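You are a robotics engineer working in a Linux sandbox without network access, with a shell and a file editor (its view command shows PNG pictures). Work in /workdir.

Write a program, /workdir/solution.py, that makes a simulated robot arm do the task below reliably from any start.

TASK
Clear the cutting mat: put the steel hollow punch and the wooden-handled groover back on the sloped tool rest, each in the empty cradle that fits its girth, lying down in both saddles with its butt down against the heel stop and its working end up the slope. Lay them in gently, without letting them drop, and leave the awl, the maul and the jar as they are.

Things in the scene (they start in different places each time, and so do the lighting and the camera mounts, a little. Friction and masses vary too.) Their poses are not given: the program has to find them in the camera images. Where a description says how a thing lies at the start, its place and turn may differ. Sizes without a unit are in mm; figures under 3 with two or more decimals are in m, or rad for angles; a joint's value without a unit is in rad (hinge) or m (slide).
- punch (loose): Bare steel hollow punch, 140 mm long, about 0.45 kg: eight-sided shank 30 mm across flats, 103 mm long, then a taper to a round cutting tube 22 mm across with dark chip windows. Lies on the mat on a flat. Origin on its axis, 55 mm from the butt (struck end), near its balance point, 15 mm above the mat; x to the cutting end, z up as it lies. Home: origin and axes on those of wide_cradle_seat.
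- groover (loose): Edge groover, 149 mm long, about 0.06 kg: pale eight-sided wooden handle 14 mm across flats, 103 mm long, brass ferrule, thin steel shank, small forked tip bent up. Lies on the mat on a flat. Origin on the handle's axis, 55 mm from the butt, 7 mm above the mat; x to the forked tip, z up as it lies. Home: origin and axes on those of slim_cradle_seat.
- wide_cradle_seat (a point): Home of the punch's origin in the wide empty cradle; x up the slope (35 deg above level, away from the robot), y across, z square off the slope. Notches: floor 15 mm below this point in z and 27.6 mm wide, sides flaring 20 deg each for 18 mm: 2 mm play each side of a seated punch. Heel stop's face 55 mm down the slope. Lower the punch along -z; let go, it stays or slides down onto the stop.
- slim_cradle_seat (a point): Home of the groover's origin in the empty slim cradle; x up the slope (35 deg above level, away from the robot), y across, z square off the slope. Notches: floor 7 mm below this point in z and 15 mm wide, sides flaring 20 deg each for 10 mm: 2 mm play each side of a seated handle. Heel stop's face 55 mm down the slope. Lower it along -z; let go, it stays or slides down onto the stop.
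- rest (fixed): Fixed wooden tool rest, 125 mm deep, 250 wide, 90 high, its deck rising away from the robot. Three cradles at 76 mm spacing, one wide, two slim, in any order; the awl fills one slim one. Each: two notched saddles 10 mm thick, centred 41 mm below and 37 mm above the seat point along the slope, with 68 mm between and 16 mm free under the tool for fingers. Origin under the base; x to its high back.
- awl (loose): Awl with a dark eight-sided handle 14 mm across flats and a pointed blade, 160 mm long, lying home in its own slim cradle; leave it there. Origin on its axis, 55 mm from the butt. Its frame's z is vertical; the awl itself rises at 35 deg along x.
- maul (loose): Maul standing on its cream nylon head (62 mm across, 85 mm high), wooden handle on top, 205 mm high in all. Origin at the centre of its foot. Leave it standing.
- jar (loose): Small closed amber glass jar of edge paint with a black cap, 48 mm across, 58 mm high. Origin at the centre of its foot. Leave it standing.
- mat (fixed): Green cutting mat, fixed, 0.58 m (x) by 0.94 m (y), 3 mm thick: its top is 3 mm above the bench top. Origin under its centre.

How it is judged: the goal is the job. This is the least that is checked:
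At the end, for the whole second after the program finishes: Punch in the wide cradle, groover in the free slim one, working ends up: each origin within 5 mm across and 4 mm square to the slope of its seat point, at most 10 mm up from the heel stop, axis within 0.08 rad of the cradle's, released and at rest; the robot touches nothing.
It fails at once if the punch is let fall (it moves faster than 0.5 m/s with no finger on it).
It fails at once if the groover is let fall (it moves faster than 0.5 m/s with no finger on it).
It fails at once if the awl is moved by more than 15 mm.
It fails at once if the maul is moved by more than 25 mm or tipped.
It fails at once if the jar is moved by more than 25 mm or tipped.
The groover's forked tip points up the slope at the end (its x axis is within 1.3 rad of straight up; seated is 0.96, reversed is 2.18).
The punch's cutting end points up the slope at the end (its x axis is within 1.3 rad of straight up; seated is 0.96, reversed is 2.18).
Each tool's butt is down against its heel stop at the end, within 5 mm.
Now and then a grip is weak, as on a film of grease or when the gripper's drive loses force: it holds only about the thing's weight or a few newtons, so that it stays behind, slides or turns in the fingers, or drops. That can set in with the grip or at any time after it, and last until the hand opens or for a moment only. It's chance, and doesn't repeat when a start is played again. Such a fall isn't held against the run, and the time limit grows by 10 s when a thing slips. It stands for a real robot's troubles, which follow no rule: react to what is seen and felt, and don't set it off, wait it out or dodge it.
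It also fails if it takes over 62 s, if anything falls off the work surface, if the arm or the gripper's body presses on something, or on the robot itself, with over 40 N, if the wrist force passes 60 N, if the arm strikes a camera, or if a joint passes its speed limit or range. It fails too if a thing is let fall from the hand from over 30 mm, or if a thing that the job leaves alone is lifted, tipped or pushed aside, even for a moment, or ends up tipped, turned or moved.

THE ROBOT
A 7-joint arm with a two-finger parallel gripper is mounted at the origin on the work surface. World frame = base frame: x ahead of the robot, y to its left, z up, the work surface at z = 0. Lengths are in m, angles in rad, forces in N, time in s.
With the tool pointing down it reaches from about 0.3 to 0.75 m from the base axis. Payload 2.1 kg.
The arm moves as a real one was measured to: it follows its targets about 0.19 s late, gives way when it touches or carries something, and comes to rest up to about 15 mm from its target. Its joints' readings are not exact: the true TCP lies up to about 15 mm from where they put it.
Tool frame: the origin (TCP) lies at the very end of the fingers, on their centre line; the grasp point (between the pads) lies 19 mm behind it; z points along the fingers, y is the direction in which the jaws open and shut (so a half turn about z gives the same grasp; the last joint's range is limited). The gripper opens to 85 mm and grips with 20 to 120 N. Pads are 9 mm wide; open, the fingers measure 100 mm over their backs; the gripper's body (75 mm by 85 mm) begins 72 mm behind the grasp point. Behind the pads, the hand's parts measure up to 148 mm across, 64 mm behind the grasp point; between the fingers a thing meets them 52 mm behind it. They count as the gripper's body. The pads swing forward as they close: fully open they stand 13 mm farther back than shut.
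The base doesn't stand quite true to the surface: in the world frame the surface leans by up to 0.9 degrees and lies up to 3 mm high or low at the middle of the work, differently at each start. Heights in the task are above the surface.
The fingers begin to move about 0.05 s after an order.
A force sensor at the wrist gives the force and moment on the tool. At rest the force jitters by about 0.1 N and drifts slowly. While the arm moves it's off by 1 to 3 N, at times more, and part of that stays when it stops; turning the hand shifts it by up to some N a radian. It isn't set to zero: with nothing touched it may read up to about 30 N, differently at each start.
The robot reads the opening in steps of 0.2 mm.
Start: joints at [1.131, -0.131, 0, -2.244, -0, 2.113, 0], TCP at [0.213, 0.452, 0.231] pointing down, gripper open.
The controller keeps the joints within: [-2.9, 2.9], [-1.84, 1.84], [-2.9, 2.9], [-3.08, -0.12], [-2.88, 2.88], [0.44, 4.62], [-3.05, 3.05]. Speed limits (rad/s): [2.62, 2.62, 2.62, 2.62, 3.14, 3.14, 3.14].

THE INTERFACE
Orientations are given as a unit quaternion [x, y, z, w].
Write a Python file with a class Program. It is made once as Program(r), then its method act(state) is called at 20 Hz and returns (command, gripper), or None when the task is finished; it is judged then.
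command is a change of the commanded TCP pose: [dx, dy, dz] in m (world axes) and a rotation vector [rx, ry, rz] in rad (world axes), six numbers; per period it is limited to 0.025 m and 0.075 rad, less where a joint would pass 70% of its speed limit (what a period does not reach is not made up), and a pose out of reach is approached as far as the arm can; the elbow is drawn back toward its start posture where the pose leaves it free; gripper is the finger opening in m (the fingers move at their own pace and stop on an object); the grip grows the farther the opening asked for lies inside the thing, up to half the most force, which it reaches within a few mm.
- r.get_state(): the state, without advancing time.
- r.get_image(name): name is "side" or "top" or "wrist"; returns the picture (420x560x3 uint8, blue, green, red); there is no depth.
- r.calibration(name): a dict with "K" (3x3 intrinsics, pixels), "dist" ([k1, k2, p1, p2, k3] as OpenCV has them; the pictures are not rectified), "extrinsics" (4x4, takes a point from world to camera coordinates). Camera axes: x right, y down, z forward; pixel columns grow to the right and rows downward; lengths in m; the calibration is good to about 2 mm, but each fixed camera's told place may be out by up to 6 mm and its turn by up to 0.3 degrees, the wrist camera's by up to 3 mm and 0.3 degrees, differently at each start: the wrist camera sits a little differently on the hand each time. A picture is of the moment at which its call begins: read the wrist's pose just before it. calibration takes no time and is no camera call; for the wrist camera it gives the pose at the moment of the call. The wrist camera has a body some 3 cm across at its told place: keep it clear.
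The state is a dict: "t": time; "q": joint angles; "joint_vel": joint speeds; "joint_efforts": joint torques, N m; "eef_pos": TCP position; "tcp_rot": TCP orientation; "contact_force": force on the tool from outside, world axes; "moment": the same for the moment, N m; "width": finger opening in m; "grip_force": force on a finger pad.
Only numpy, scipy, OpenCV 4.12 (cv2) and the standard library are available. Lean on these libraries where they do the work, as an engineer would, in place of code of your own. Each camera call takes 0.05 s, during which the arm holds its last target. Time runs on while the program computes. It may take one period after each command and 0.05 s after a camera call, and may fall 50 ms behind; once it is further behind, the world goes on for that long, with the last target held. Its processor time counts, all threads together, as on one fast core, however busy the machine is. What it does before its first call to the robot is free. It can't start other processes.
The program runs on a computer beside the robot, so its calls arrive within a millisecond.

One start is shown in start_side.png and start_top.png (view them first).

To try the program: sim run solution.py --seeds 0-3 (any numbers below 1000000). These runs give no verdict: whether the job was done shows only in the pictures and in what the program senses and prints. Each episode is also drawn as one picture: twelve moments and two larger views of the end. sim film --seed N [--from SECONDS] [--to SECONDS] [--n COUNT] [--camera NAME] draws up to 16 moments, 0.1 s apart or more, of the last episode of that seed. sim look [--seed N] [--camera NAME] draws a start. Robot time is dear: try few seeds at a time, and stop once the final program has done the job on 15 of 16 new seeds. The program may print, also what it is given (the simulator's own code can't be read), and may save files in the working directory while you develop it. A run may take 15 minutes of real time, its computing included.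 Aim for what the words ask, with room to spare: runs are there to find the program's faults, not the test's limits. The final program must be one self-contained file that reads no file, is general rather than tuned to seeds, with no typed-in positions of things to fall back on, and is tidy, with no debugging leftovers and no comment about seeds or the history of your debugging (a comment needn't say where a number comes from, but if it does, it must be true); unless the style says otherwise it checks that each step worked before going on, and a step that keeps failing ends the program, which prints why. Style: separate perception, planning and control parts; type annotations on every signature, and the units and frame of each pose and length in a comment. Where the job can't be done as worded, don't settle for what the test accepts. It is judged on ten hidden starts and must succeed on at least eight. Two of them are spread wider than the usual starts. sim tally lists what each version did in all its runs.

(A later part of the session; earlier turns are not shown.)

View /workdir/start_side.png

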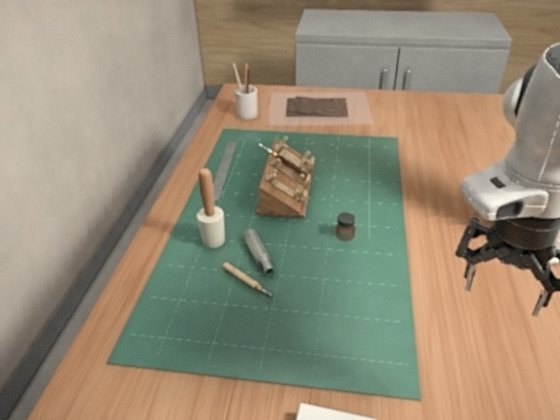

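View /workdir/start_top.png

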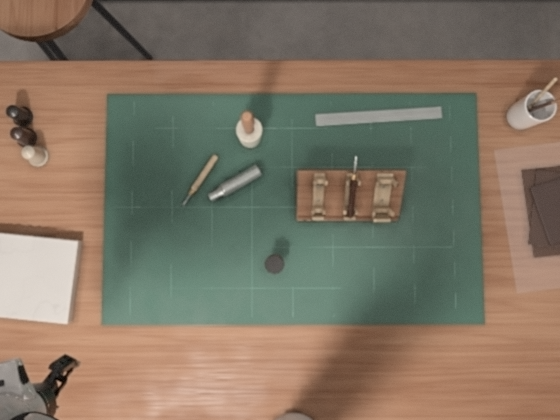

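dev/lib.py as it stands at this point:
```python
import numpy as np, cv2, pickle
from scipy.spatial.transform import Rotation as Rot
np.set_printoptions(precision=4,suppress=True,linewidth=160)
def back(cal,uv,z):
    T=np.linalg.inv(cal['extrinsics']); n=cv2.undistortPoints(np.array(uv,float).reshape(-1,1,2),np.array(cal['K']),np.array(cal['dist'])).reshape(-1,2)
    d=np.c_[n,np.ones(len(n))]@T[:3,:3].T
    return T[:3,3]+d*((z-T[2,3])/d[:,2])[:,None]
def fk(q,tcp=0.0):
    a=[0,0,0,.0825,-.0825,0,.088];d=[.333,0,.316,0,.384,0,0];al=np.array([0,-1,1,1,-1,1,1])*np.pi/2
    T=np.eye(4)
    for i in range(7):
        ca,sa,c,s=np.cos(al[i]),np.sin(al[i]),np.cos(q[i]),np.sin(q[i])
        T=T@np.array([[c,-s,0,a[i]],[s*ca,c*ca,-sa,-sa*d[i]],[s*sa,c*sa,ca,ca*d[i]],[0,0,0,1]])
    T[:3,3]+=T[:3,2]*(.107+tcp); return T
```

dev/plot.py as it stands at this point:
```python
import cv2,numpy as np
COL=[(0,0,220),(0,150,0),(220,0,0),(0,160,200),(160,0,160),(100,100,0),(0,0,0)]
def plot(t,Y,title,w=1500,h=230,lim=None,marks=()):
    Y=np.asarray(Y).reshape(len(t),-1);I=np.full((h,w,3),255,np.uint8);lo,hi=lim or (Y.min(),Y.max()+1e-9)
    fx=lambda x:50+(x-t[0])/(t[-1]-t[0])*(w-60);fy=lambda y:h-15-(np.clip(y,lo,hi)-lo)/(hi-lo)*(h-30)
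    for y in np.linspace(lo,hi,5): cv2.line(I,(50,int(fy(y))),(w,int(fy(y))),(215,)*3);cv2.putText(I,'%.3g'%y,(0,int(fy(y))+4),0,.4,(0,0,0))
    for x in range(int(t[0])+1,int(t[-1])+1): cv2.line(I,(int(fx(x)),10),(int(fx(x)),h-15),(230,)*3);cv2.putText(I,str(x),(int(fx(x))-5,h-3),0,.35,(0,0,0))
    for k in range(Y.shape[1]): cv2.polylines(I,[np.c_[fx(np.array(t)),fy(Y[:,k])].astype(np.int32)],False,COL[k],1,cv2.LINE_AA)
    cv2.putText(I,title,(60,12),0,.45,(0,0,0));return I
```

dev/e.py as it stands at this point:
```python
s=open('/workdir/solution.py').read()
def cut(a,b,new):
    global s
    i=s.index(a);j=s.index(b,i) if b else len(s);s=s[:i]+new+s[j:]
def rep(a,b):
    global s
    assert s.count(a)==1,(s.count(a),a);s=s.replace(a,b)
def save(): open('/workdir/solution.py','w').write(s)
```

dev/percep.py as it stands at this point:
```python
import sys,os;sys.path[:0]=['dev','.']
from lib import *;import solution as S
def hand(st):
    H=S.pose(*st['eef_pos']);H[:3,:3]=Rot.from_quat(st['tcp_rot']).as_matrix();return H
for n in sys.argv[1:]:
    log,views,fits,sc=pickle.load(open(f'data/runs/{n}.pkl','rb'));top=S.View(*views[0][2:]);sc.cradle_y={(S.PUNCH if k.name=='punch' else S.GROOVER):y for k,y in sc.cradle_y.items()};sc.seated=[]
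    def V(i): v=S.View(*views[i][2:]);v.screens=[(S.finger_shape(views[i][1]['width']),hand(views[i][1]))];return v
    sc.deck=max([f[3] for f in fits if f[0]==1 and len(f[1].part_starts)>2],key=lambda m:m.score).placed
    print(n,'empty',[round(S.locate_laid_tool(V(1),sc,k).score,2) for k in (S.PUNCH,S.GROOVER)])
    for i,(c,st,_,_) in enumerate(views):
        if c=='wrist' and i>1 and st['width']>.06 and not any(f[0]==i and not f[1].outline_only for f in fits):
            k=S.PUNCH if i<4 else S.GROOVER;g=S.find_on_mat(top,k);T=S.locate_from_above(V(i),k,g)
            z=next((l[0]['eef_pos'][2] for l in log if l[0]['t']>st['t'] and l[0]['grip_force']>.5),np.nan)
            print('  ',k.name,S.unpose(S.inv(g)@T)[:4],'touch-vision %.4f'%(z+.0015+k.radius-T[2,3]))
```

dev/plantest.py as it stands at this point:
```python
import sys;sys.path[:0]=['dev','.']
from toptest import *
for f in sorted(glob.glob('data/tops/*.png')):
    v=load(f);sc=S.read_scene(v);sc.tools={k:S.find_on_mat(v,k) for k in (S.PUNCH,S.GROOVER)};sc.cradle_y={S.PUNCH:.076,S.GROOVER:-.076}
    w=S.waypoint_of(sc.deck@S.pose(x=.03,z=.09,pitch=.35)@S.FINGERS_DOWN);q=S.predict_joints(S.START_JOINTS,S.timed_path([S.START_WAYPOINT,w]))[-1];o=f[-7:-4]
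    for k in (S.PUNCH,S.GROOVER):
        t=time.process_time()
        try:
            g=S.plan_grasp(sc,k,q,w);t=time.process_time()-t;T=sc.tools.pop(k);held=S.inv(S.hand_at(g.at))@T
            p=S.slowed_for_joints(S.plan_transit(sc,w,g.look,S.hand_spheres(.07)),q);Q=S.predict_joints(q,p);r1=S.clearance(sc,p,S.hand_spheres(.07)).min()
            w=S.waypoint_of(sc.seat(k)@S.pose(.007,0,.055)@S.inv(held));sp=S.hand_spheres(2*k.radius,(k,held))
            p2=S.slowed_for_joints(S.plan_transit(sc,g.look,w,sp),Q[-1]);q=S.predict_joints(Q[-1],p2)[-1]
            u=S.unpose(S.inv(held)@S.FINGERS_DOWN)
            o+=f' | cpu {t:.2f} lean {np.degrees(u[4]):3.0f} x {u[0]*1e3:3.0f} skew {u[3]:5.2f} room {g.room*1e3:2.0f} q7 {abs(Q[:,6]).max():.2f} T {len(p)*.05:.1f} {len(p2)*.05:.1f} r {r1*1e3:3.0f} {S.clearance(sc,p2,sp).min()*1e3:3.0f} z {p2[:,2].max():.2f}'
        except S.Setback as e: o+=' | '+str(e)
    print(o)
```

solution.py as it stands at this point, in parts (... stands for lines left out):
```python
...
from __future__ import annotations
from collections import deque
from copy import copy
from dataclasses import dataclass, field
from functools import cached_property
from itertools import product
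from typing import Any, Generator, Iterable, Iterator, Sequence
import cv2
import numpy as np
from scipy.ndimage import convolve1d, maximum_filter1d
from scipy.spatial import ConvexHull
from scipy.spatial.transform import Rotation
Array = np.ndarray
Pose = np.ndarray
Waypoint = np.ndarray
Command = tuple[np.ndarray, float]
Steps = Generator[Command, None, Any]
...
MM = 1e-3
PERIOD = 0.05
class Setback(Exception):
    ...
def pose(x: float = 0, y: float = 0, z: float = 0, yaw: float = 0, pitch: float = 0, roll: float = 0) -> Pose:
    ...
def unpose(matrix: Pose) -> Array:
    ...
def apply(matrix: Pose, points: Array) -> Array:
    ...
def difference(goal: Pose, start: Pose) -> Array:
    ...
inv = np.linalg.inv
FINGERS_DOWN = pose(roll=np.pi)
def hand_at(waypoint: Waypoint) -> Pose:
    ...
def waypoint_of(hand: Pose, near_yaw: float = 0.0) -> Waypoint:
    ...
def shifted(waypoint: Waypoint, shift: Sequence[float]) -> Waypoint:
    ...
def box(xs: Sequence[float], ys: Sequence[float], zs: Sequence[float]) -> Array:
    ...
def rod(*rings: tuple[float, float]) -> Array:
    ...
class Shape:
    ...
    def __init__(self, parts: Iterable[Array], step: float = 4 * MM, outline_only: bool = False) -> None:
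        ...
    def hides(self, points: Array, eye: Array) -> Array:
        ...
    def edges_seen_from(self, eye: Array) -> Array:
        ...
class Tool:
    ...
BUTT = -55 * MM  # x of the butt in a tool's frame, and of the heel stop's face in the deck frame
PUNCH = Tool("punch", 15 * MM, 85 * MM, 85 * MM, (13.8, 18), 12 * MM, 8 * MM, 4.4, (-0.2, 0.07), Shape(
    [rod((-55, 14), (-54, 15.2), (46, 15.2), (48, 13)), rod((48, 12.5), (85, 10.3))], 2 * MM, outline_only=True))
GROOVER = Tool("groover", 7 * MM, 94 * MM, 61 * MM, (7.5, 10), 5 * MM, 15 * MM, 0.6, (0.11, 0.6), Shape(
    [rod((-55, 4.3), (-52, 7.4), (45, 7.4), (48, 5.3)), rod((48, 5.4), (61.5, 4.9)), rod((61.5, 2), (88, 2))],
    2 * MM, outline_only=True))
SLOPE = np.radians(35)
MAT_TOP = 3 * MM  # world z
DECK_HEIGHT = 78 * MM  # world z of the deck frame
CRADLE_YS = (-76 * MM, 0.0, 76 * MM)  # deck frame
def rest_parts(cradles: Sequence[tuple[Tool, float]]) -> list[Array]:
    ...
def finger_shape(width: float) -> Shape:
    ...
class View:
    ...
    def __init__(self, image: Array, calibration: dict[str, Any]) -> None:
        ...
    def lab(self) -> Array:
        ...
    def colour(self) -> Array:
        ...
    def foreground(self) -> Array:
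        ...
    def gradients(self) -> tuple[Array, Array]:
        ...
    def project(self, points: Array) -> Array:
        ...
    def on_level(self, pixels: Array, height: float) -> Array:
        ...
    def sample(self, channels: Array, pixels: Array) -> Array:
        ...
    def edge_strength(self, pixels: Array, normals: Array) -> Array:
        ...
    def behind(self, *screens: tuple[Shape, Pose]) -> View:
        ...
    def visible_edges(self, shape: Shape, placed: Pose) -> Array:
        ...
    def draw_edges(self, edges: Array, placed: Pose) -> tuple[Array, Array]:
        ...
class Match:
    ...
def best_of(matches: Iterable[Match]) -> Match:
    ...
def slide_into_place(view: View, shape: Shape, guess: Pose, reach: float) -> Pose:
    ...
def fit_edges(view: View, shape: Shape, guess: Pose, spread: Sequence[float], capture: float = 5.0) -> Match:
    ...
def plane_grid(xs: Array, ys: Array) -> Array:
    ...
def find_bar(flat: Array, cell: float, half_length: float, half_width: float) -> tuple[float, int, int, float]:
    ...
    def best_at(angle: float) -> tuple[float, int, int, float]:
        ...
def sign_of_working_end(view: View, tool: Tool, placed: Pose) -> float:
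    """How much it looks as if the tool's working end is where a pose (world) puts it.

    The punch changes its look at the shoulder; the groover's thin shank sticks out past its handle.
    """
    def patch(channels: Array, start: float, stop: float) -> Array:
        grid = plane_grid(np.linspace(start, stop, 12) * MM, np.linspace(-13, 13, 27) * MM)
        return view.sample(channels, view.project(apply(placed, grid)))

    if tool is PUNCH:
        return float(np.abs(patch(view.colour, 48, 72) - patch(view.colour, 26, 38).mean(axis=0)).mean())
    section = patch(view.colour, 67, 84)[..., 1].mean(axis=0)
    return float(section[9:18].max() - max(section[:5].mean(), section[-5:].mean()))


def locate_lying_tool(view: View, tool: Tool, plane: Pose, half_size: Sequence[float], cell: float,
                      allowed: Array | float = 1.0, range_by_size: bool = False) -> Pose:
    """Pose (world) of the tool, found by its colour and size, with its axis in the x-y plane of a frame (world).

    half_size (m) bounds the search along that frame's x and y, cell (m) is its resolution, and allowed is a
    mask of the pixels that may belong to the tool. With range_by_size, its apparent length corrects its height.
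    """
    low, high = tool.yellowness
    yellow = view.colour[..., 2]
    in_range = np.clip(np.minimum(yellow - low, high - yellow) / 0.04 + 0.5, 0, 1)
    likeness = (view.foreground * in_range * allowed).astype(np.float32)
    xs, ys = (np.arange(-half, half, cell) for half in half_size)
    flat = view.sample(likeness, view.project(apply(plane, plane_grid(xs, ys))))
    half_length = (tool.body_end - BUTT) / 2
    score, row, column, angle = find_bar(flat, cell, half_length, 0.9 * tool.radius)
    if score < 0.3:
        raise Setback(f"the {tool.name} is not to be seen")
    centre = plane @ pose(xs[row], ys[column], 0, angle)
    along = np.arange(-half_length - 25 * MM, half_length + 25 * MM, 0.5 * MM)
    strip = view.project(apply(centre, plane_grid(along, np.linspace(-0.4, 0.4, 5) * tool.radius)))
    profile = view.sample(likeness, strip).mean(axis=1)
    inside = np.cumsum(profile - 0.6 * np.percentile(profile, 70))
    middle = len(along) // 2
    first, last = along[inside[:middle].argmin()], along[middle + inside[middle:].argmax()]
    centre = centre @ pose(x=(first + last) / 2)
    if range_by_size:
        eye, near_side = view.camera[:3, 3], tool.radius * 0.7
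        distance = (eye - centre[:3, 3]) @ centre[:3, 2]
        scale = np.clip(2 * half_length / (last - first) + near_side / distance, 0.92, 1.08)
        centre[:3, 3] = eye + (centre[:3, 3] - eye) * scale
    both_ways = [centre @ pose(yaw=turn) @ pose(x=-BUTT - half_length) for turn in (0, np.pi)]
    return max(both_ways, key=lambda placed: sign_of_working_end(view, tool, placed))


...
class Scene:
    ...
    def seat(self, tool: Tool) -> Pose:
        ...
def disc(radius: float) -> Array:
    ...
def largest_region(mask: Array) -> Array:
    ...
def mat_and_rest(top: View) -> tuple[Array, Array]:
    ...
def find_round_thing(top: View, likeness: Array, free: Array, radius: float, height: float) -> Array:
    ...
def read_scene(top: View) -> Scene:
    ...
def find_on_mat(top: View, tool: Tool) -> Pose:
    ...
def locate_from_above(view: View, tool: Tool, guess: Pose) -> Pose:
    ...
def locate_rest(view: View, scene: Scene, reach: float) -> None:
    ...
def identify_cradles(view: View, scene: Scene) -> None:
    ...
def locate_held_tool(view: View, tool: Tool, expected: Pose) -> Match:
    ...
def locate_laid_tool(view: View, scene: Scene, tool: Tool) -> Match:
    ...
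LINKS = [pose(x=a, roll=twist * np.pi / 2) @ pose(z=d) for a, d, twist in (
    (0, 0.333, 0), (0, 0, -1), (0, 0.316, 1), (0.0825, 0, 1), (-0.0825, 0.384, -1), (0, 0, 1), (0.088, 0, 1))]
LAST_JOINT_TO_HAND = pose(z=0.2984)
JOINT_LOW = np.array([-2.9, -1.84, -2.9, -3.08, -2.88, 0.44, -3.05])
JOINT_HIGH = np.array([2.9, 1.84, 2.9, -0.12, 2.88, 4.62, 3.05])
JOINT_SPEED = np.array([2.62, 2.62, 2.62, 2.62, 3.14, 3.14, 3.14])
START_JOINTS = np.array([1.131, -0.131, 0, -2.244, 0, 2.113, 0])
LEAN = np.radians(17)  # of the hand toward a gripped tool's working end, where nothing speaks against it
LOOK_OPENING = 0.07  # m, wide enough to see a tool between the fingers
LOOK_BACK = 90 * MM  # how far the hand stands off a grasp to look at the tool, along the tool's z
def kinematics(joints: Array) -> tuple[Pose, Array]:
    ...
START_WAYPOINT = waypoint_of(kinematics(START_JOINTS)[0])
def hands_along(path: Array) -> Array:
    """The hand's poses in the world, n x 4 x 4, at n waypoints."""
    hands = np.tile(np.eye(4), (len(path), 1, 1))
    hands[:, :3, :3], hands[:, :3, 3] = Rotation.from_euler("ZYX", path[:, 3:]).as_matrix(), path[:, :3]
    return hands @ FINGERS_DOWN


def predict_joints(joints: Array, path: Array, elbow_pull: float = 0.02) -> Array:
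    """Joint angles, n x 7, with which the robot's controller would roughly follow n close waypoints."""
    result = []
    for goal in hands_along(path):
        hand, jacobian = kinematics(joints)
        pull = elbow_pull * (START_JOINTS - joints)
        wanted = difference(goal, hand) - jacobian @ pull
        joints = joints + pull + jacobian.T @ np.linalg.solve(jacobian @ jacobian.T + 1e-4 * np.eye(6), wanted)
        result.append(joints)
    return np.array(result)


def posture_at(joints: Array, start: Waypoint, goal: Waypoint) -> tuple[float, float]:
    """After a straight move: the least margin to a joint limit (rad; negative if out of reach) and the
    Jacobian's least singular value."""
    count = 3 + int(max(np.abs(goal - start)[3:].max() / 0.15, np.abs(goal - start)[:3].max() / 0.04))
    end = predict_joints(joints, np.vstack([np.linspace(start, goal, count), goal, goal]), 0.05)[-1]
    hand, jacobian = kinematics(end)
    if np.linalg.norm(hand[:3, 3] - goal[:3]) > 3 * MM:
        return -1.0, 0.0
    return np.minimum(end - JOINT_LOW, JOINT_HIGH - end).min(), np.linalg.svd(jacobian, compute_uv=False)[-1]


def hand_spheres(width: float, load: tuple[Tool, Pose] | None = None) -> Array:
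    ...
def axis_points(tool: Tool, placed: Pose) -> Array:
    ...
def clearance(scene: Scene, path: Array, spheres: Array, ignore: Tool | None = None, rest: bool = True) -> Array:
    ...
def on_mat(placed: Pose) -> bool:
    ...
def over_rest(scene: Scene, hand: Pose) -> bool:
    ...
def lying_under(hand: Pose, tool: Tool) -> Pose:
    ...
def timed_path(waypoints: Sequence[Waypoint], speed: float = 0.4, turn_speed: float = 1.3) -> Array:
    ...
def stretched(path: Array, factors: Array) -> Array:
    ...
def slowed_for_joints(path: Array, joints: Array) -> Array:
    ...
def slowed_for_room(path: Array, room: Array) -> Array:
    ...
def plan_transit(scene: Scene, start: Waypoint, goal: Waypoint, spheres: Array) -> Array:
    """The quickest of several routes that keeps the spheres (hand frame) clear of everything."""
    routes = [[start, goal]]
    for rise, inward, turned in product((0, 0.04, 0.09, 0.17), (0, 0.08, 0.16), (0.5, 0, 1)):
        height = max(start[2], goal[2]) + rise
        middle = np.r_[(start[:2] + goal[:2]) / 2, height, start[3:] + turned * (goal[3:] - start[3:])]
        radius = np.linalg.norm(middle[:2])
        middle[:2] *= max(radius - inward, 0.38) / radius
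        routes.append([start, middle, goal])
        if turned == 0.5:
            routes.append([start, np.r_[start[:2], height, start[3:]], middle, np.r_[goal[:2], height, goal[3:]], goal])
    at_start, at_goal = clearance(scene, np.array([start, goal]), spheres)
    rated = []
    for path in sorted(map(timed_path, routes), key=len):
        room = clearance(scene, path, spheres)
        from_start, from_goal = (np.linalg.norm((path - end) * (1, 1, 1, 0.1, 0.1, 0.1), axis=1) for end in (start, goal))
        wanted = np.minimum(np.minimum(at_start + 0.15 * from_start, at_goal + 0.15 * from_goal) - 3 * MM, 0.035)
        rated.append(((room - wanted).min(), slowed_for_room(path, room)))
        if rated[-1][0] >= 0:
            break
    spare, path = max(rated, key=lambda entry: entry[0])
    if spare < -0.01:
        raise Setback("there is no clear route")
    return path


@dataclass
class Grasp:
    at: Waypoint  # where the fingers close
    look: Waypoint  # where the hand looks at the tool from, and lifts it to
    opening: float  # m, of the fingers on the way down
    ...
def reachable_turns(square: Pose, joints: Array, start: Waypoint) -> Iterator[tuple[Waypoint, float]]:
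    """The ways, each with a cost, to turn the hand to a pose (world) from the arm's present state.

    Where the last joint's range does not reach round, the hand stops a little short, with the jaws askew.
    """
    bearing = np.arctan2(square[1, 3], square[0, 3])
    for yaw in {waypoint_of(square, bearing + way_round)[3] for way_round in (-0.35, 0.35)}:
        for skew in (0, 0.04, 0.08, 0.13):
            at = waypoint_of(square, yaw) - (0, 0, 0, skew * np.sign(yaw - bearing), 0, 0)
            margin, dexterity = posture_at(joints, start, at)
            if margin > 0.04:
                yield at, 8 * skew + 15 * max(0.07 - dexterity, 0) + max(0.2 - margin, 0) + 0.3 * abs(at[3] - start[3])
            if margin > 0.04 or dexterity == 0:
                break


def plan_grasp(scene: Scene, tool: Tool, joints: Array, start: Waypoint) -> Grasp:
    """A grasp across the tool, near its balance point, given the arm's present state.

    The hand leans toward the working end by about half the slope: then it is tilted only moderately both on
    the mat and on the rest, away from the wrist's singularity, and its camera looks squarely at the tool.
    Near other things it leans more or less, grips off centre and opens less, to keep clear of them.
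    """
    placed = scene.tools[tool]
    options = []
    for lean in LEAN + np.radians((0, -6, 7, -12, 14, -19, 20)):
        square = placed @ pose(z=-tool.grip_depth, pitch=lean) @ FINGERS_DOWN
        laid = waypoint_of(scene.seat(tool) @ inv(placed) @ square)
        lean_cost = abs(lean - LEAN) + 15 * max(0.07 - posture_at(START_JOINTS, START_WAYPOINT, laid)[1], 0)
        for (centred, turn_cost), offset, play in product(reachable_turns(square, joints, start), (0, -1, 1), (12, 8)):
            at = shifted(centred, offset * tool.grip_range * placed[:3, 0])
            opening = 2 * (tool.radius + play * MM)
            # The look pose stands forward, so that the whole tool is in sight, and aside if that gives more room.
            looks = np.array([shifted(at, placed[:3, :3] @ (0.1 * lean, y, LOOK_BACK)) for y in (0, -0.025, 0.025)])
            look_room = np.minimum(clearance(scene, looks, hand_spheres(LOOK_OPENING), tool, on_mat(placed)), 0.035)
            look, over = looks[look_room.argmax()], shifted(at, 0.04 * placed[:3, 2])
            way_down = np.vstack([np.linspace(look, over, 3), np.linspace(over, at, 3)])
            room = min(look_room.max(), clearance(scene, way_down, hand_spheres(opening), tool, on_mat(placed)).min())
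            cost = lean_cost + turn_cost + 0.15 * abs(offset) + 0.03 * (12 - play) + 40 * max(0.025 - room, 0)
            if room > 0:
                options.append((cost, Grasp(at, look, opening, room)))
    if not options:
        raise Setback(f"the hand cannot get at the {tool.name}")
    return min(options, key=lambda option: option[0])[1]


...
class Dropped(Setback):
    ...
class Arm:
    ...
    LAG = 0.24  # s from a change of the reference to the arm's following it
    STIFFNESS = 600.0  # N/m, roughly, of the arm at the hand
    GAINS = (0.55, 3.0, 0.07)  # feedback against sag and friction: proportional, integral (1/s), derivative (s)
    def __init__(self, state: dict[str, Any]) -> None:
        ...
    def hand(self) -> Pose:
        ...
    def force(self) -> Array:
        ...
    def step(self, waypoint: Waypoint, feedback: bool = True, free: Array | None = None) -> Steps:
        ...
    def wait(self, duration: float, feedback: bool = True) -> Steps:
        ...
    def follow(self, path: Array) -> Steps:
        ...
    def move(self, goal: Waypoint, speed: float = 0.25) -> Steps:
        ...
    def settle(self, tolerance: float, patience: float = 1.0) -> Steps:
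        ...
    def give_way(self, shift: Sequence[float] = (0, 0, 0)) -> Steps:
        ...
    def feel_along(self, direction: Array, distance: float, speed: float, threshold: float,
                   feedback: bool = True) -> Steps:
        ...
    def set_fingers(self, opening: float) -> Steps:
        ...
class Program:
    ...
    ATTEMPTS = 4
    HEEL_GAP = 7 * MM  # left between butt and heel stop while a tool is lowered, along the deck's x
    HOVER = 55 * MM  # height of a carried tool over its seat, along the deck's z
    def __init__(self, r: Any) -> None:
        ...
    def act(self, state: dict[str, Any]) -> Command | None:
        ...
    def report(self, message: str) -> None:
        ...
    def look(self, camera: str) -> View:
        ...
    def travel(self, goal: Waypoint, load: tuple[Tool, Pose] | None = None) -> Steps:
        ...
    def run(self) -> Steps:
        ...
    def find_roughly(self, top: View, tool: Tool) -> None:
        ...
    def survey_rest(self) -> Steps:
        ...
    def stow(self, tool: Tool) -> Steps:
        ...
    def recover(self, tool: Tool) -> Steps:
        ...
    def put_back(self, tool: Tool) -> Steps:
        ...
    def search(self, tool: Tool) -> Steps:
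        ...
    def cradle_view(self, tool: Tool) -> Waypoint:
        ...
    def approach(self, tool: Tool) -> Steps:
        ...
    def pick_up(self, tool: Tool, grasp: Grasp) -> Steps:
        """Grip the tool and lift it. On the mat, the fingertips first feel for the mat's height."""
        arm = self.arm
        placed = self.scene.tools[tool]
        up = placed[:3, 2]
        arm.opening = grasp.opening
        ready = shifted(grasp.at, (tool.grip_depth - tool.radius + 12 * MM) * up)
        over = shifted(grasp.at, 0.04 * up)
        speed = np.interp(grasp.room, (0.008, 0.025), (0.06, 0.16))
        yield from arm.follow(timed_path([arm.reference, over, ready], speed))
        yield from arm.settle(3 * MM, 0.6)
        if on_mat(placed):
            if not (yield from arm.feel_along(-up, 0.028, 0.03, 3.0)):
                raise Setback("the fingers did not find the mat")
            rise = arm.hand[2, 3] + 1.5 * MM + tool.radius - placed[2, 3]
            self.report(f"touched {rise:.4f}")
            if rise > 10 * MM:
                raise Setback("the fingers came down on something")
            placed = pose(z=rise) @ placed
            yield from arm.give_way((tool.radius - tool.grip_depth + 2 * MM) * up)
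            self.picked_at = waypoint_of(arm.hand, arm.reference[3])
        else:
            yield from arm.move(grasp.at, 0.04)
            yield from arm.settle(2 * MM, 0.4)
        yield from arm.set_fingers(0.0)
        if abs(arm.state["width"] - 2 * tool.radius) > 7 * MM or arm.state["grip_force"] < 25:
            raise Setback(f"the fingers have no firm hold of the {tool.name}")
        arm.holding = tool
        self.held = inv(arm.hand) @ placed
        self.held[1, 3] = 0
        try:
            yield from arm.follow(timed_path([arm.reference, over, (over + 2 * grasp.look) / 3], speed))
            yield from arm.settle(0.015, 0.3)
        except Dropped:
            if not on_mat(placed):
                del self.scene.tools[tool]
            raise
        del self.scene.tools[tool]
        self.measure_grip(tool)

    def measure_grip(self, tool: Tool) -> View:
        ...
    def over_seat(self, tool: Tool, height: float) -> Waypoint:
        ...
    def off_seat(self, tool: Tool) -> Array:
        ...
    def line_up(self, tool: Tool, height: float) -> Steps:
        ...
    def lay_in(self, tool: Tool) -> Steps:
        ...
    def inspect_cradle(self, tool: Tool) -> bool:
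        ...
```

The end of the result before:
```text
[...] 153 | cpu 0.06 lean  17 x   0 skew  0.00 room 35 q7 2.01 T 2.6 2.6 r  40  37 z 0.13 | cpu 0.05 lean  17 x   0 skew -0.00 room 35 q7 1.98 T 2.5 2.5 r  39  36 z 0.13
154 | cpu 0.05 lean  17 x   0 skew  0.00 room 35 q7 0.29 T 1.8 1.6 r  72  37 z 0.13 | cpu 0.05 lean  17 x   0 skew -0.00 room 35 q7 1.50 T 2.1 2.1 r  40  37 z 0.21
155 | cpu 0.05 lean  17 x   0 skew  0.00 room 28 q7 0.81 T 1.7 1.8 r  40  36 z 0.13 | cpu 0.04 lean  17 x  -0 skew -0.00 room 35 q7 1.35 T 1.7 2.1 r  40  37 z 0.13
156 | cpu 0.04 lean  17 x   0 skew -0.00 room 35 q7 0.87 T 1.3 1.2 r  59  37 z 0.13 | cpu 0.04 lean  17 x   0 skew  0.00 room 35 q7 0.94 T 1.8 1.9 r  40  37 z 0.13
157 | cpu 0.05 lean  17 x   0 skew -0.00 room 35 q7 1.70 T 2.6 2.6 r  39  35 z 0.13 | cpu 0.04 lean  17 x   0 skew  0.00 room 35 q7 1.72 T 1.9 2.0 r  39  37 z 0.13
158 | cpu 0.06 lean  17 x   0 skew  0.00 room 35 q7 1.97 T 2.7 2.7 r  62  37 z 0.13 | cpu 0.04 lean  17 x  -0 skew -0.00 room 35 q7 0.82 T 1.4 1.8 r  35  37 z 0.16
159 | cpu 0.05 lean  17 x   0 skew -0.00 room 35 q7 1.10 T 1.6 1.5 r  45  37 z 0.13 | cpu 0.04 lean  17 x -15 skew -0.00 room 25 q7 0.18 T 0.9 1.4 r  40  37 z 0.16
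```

```bash
cd /workdir; wc -l solution.py; grep -c "" dev/sol_v1.py; cat > dev/null.py <<'E'
import sys;sys.path[:0]=['dev','.']
from lib import *;import solution as S;from plot import *
X=[]
for n in (1,3,4,5):
    for st,ref,o in pickle.load(open(f'data/runs/{n}.pkl','rb'))[0]:
        J=S.kinematics(st['q'])[1];v=np.linalg.svd(J)[2][-1];v*=np.sign(v[0]);X.append((v@(S.START_JOINTS-st['q']),v@st['joint_vel'],st['q'][2],np.linalg.norm(J@st['joint_vel']),v[2],st['q'][0]))
X=np.array(X);I=np.full((600,1400,3),255,np.uint8)
for x in X:
    c=(0,0,255) if x[3]<.05 else (255,0,0)
    cv2.circle(I,(int(350+x[0]*250),int(300-x[1]*600)),1,c,-1);cv2.circle(I,(int(1050+x[2]*350),int(300-x[1]*600)),1,c,-1)
for a in (350,1050): cv2.line(I,(a,0),(a,600),0)
cv2.line(I,(0,300),(1400,300),0);cv2.imwrite('a.png',I)
k=X[:,3]<.05;print(np.polyfit(X[k,2],X[k,1],1),np.polyfit(X[k,2]*X[k,4],X[k,1],1))
E
python3 dev/null.py
```

View /workdir/a.png

```text
1148 solution.py
1075
[ 0.4436 -0.0049] [-0.7804  0.0028]
```

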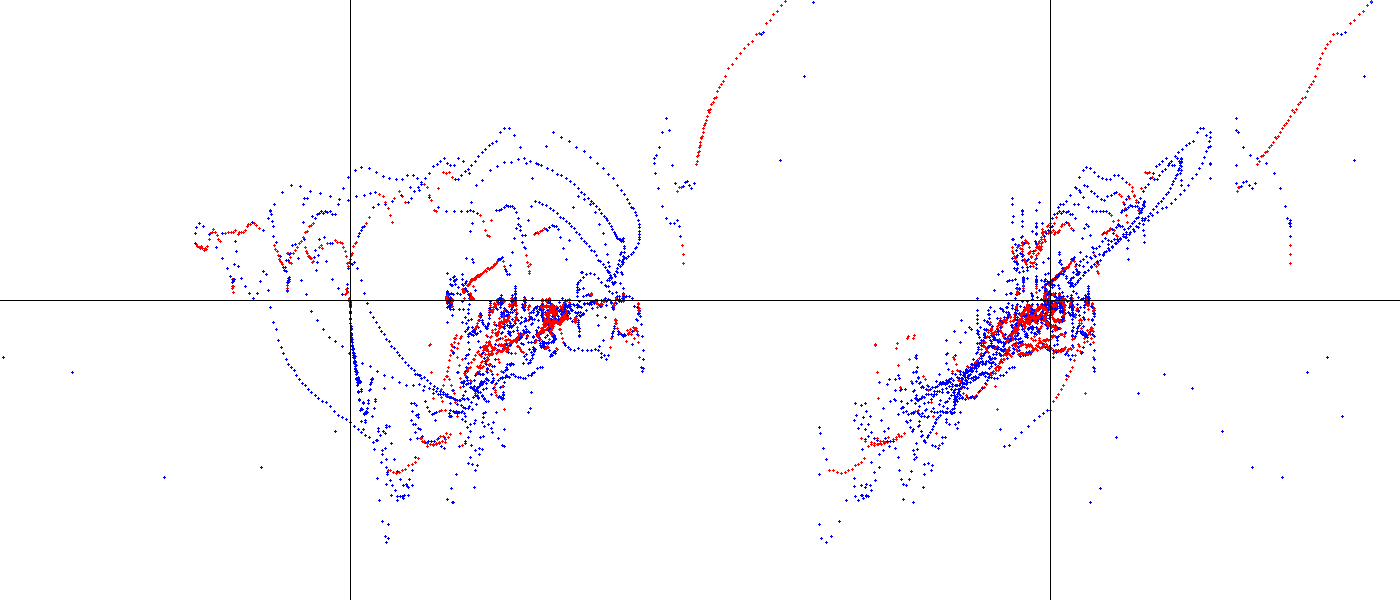

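```bash
cd /workdir; python3 - <<'E'
import sys;sys.path[:0]=['dev','.']
from lib import *;import solution as S
A=[];b=[]
for n in (1,3,4,5):
    for st,ref,o in pickle.load(open(f'data/runs/{n}.pkl','rb'))[0][20:]:
        J=S.kinematics(st['q'])[1];v=np.linalg.svd(J)[2][-1];A.append(v*(S.START_JOINTS-st['q']));b.append(v@st['joint_vel'])
A=np.array(A);b=np.array(b);x=np.linalg.lstsq(A,b,rcond=None)[0];print(x,b.std(),(b-A@x).std())
E
grep -n "^def \|^class \|^    def " solution.py | awk '{printf "%s %s %s; ",$1,$2,$3}' | sed 's/([^;]*;/;/g'
```

```text
[ 0.0029  0.409   0.6815 -0.2815  0.5752  0.4874  0.001 ] 0.12468284465308344 0.03133644639283858
36:class Setback; 44:def pose; 52:def unpose; 57:def apply; 62:def difference; 71:def hand_at; 76:def waypoint_of; 83:def shifted; 88:def box; 93:def rod; 100:class Shape: ; 103: def __init__; 121: def hides; 130: def edges_seen_from; 138:class Tool: ; 165:def rest_parts; 187:def finger_shape; 202:class View: ; 205: def __init__; 213: def lab; 217: def colour; 223: def foreground; 228: def gradients; 233: def project; 241: def on_level; 247: def sample; 251: def edge_strength; 259: def behind; 265: def visible_edges; 278: def draw_edges; 286:class Match: ; 291:def best_of; 295:def slide_into_place; 306:def fit_edges; 336:def plane_grid; 341:def find_bar; 346: def best_at; 360:def sign_of_working_end; 365: def patch; 375:def locate_lying_tool; 410:class Scene: ; 423: def seat; 428:def disc; 433:def largest_region; 441:def mat_and_rest; 448:def find_round_thing; 464:def read_scene; 477:def find_on_mat; 486:def locate_from_above; 492:def locate_rest; 503:def identify_cradles; 522:def locate_held_tool; 541:def locate_laid_tool; 564:def kinematics; 577:def hands_along; 584:def predict_joints; 596:def posture_at; 607:def hand_spheres; 623:def axis_points; 628:def clearance; 649:def on_mat; 654:def over_rest; 660:def lying_under; 666:def timed_path; 676:def stretched; 683:def slowed_for_joints; 689:def slowed_for_room; 694:def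 plan_transit; 721:class Grasp: ; 728:def reachable_turns; 744:def plan_grasp; 778:class Dropped; 782:class Arm: ; 789: def __init__; 798: def hand; 805: def force; 809: def step; 834: def wait; 838: def follow; 847: def move; 851: def settle; 862: def give_way; 868: def feel_along; 885: def set_fingers; 896:class Program: ; 903: def __init__; 912: def act; 916: def report; 919: def look; 927: def travel; 932: def run; 945: def find_roughly; 949: def survey_rest; 955: def stow; 973: def recover; 986: def put_back; 998: def search; 1008: def cradle_view; 1011: def approach; 1033: def pick_up; 1073: def measure_grip; 1084: def over_seat; 1088: def off_seat; 1092: def line_up; 1106: def lay_in; 1135: def inspect_cradle;
```

```bash
cd /workdir; cat > dev/ed.py <<'E'
from e import *
rep("pull = elbow_pull * (START_JOINTS - joints)","pull = elbow_pull * (START_JOINTS - joints) * (0, 1, 1, 1, 1, 1, 0)")
rep("elbow_pull: float = 0.02) -> Array:\n    \"\"\"Joint angles, n x 7, with which the robot's controller would roughly follow n close waypoints.\"\"\"",
 "elbow_pull: float = 0.03) -> Array:\n    \"\"\"Joint angles, n x 7, with which the robot's controller would roughly follow n close waypoints.\n\n    At each waypoint the elbow is drawn back toward its start posture by the share elbow_pull.\n    \"\"\"")
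cut('    end = predict_joints(joints, np.vstack([np.linspace(start','def axis_points','''    path = np.vstack([np.linspace(start, goal, count), np.tile(goal, (7, 1))])
    dwelling = predict_joints(joints, path, 0.08)[count:]
    hand, jacobian = kinematics(dwelling[-1])
    if np.linalg.norm(hand[:3, 3] - goal[:3]) > 3 * MM:
        return -1.0, 0.0
    return np.minimum(dwelling - JOINT_LOW, JOINT_HIGH - dwelling).min(), np.linalg.svd(jacobian, compute_uv=False)[-1]


def hand_spheres(width: float, load: tuple[Tool, Pose] | None = None) -> Array:
    """Spheres [x, y, z, radius] (m, hand frame) round the hand, opened to width (m), its camera, the arm's
    last link and a held tool with its pose in the hand frame."""
    half = width / 2 / MM
    spheres = [(0, 0, -128, 43), (0, 0, -165, 43), (0, 0, -205, 48), (0, 0, -255, 58), (55, 55, -222, 32),
               (-83, 10, -171, 26), (-55, 5, -175, 22)]
    finger = [(0, half + 4, -6, 6), (0, half + 5, -28, 8), (0, half + 12, -52, 13)]
    knuckle, elbow = np.array([0, half + 23, -72 - half / 4, 9]), np.array([0, 56 + half / 5, -106 - half / 2, 10])
    finger += [link + (x, 0, 0, 0) for link in np.linspace(knuckle, elbow, 4) for x in (-7, 7)]
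    spheres = np.vstack([spheres, finger, np.array(finger) * (1, -1, 1, 1)]) * MM
    if load is not None:
        tool, held = load
        spheres = np.vstack([spheres, np.c_[axis_points(tool, held), np.full(8, tool.radius)]])
    return spheres


''')
rep("    for yaw in {waypoint_of","    for yaw in {waypoint_of")
cut('''    Near other things it leans more''','''    if not options:''','''    Near other things it leans more or less, tips away from them, grips off centre or opens less.
    """
    placed = scene.tools[tool]
    options = []
    for lean in LEAN + np.radians((0, -6, 7, -12, 14, -19, 20)):
        square = placed @ pose(z=-tool.grip_depth, pitch=lean) @ FINGERS_DOWN
        laid = waypoint_of(scene.seat(tool) @ inv(placed) @ square)
        lean_cost = abs(lean - LEAN) + 15 * max(0.07 - posture_at(START_JOINTS, START_WAYPOINT, laid)[1], 0)
        for turned, turn_cost in reachable_turns(square, joints, start):
            for offset, play, roll in product((0, -1, 1), (12 * MM, 8 * MM), (0, -0.12, 0.12)):
                cost = lean_cost + turn_cost + 0.15 * abs(offset) + 30 * (12 * MM - play) + 2 * abs(roll)
                if all(cost < known for known, _ in options):
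                    hand = placed @ pose(x=offset * tool.grip_range, roll=roll) @ inv(placed) @ hand_at(turned)
                    grasp = grasp_at(scene, tool, waypoint_of(hand, turned[3]), 2 * (tool.radius + play))
                    if grasp.room > 0:
                        options.append((cost + 50 * max(0.022 - grasp.room, 0), grasp))
''')
rep('''def plan_grasp(''','''def grasp_at(scene: Scene, tool: Tool, at: Waypoint, opening: float) -> Grasp:
    """Complete a grasp of the tool at a waypoint, with an opening (m), by its look pose and its clearance.

    The look pose stands forward, so that the whole tool is in sight, and aside if that gives more room.
    """
    axes, lying_on_mat = scene.tools[tool][:3, :3], on_mat(scene.tools[tool])
    forward = -0.1 * hand_at(at)[:3, 2] @ axes[:, 0]
    looks = np.array([shifted(at, axes @ (forward, y, LOOK_BACK)) for y in (0, -0.025, 0.025)])
    look_room = np.minimum(clearance(scene, looks, hand_spheres(LOOK_OPENING), tool, lying_on_mat), 0.035)
    look, over = looks[look_room.argmax()], shifted(at, 0.04 * axes[:, 2])
    way_down = np.vstack([np.linspace(look, over, 4), np.linspace(over, at, 4)])
    room = clearance(scene, way_down, hand_spheres(opening), tool, lying_on_mat).min()
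    return Grasp(at, look, over, opening, min(look_room.max(), room))


def plan_grasp(''')
rep("    opening: float  # m, of","    over: Waypoint  # from where it goes straight down\n    opening: float  # m, of")
rep("        over = shifted(grasp.at, 0.04 * up)\n","")
rep("[arm.reference, over, ready]","[arm.reference, grasp.over, ready]");rep("[arm.reference, over, (over + 2","[arm.reference, grasp.over, (grasp.over + 2")
rep("rise = arm.hand[2, 3] + 1.5 * MM + tool.radius - placed[2, 3]","lower_tip = arm.hand[2, 3] - abs(arm.hand[2, 1]) * grasp.opening / 2 + 1.5 * MM\n            rise = lower_tip + tool.radius - placed[2, 3]")
rep('''        self.held = inv(arm.hand) @ placed
        self.held[1, 3] = 0
''','''        x, _, z, yaw, pitch, _ = unpose(FINGERS_DOWN @ inv(arm.hand) @ placed)
        self.held = FINGERS_DOWN @ pose(x, 0, z, yaw, pitch)  # the jaws centre the tool and square its flats
''')
cut("    def patch(channels","    section = patch",'''    def patch(channels: Array, start: float, stop: float, half_width: float = 13) -> Array:
        grid = plane_grid(np.linspace(start, stop, 14) * MM, np.linspace(-half_width, half_width, 27) * MM)
        return view.sample(channels, view.project(apply(placed, grid)))

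    if tool is PUNCH:
        return float(np.abs(np.diff(patch(view.colour, 38, 64, 9)[..., 0], axis=0)).mean())
''')
save()
E
python3 dev/ed.py; sed -i 's/^    return max(both_ways/    if DEBUG: print([round(sign_of_working_end(view, tool, p),3) for p in both_ways],end=" ")\n&/; s/^MM = 1e-3/DEBUG=1\n&/' solution.py; python3 dev/percep.py 1 2 3 4 5; python3 dev/toptest.py | cut -c1-40 | paste - - -; sed -i '/DEBUG/d' solution.py; python3 dev/plantest.py | grep -E "cannot|route|room ( |1)|q7 (2.[6-9]|3)|cpu 0.[2-9]"
```

View /workdir/m.png

```text
1 empty [0.32, 0.34]
[0.005, 0.016] [0.048, 0.007]    punch [ 0.0165 -0.0073  0.0065  0.018 ] touch-vision 0.0008
[0.12, 0.004] [0.194, -0.007]    groover [-0.0035 -0.0101  0.01    0.0184] touch-vision -0.0012
2 empty [0.17, 0.21]
[0.016, 0.009] [0.069, 0.011]    punch [-0.0039 -0.0071  0.0086  0.0167] touch-vision nan
3 empty [0.23, 0.21]
[0.004, 0.018] [0.034, 0.006]    punch [0.0029 0.0124 0.0029 0.0164] touch-vision 0.0037
[0.005, 0.085] [0.174, 0.001]    groover [-0.0104  0.0042  0.008  -0.0017] touch-vision 0.0019
4 empty [0.21, 0.31]
[0.009, 0.007] [0.054, 0.004]    punch [ 0.0086 -0.0269  0.0017  0.0103] touch-vision 0.0027
[0.079, 0.004] [0.147, 0.0]    groover [-0.0129  0.0076  0.009  -0.0051] touch-vision -0.0006
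5 empty [0.31, 0.32]
[0.015, 0.021] [0.049, 0.005]    punch [ 0.0065 -0.0146 -0.0009  0.0075] touch-vision 0.0042
[0.094, 0.003] [0.218, 0.005]    groover [0.0006 0.0041 0.0072 0.0594] touch-vision 0.0004
[0.019, 0.006] [0.09, 0.008] 100 0.3 [ 0	[0.008, 0.018] [0.099, 0.001] 101 0.29 [	[0.003, 0.022] [0.006, 0.053] 102 0.29 [
[0.033, 0.003] [0.009, 0.128] 103 0.29 [	[0.022, 0.004] [0.095, 0.005] 104 0.29 [	[0.015, 0.005] [0.006, 0.077] 105 0.29 [
[0.028, 0.006] [-0.001, 0.07] 106 0.29 [	[0.006, 0.01] [0.078, 0.005] 107 0.29 [ 	[0.019, 0.006] [0.088, 0.006] 108 0.29 [
[0.012, 0.008] [0.121, 0.006] 109 0.3 [ 	[0.003, 0.024] [0.085, 0.007] 110 0.29 [	[0.003, 0.019] [0.1, 0.008] 111 0.3 [ 0.
[0.004, 0.02] [0.041, 0.005] 112 0.29 [ 	[0.013, 0.004] [0.008, 0.109] 113 0.29 [	[0.004, 0.011] [0.003, 0.106] 114 0.29 [
[0.019, 0.004] [0.08, 0.009] 115 0.29 [ 	[0.025, 0.007] [0.064, 0.002] 116 0.29 [	[0.014, 0.004] [0.003, 0.105] 117 0.3 [ 
[0.005, 0.021] [0.081, 0.008] 118 0.29 [	[0.017, 0.003] [0.1, 0.002] 119 0.29 [ 0	[0.022, 0.004] [0.01, 0.096] 120 0.3 [ 0
[0.013, 0.004] [0.002, 0.09] 121 0.29 [ 	[0.015, 0.024] [0.085, -0.0] 122 0.29 [ 	[0.005, 0.018] [0.067, 0.005] 123 0.29 [
[0.016, 0.005] [0.128, 0.002] 124 0.29 [	[0.018, 0.005] [0.048, 0.004] 125 0.3 [ 	[0.006, 0.027] [0.096, 0.005] 126 0.28 [
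[0.012, 0.004] [0.007, 0.079] 127 0.29 [	[0.014, 0.004] [0.082, 0.002] 128 0.28 [	[0.004, 0.027] [0.005, 0.092] 129 0.28 [
[0.019, 0.005] [0.076, 0.009] 130 0.27 [	[0.005, 0.022] [0.09, 0.002] 131 0.27 [ 	[0.022, 0.005] [0.098, 0.006] 132 0.27 [
[0.011, 0.023] [0.003, 0.089] 133 0.27 [	[0.007, 0.018] [0.001, 0.059] 134 0.28 [	[0.004, 0.016] [0.063, 0.0] 135 0.27 [ 0
[0.009, 0.019] [0.008, 0.082] 136 0.28 [	[0.015, 0.005] [0.005, 0.089] 137 0.29 [	[0.031, 0.005] [0.058, 0.001] 138 0.28 [
[0.005, 0.02] [0.01, 0.104] 139 0.28 [ 0	[0.012, 0.006] [0.089, 0.006] 140 0.28 [	[0.004, 0.017] [0.008, 0.138] 141 0.28 [
[0.022, 0.004] [0.004, 0.086] 142 0.27 [	[0.017, 0.009] [0.099, 0.003] 143 0.28 [	[0.021, 0.005] [0.004, 0.079] 144 0.27 [
[0.012, 0.003] [0.08, 0.01] 145 0.27 [ 0	[0.006, 0.024] [0.071, -0.0] 146 0.27 [ 	[0.003, 0.017] [0.008, 0.079] 147 0.27 [
[0.016, 0.006] [0.072, 0.002] 148 0.28 [	[0.004, 0.024] [0.083, 0.004] 149 0.28 [	[0.021, 0.009] [0.009, 0.08] 150 0.27 [ 
[0.011, 0.016] [0.001, 0.073] 151 0.27 [	[0.004, 0.02] [0.002, 0.115] 152 0.27 [ 	[0.02, 0.01] [0.08, 0.005] 153 0.27 [ 0.
[0.015, 0.005] [0.113, 0.004] 154 0.26 [	[0.017, 0.011] [0.006, 0.092] 155 0.26 [	[0.004, 0.029] [0.092, 0.003] 156 0.27 [
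[0.022, 0.004] [0.007, 0.084] 157 0.27 [	[0.019, 0.01] [0.002, 0.041] 158 0.26 [ 	[0.003, 0.018] [0.003, 0.072] 159 0.26 [
110 | cpu 0.12 lean  17 x   0 skew  0.04 room  6 q7 1.16 T 1.7 3.2 r  32  10 z 0.30 | cpu 0.03 lean  17 x  -0 skew -0.00 room 35 q7 0.61 T 1.6 2.1 r  35  37 z 0.13
114 | cpu 0.09 lean  17 x   0 skew  0.00 room 35 q7 2.77 T 2.8 2.9 r  38  37 z 0.13 | cpu 0.03 lean  17 x   0 skew  0.00 room 35 q7 0.70 T 1.5 1.9 r  36  37 z 0.13
133 | cpu 0.08 lean  17 x  -0 skew -0.00 room 35 q7 2.96 T 2.9 2.9 r  56  37 z 0.13 | cpu 0.04 lean  17 x  -0 skew  0.00 room 35 q7 1.62 T 2.0 2.0 r  40  37 z 0.13
135 | cpu 0.10 lean  17 x   0 skew  0.00 room 35 q7 2.70 T 2.9 2.9 r  49  37 z 0.13 | cpu 0.04 lean  17 x   0 skew -0.00 room 35 q7 1.92 T 2.5 2.5 r  40  37 z 0.13
138 | cpu 0.03 lean  17 x   0 skew -0.00 room 35 q7 0.72 T 1.5 1.5 r  45  37 z 0.13 | cpu 0.08 lean   5 x -15 skew -0.01 room 12 q7 0.65 T 1.2 2.1 r  35  37 z 0.15
141 | cpu 0.03 lean  17 x   0 skew  0.00 room 35 q7 0.68 T 1.3 1.2 r  69  37 z 0.13 | cpu 0.10 lean  17 x  -0 skew  0.00 room 35 q7 2.74 T 2.5 2.6 r  39  37 z 0.13
152 | cpu 0.09 lean  17 x   0 skew  0.00 room 35 q7 2.94 T 2.6 2.6 r  38  37 z 0.13 | cpu 0.12 lean  31 x  -0 skew  0.00 room 22 q7 2.14 T 2.7 2.5 r  40  37 z 0.13
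```

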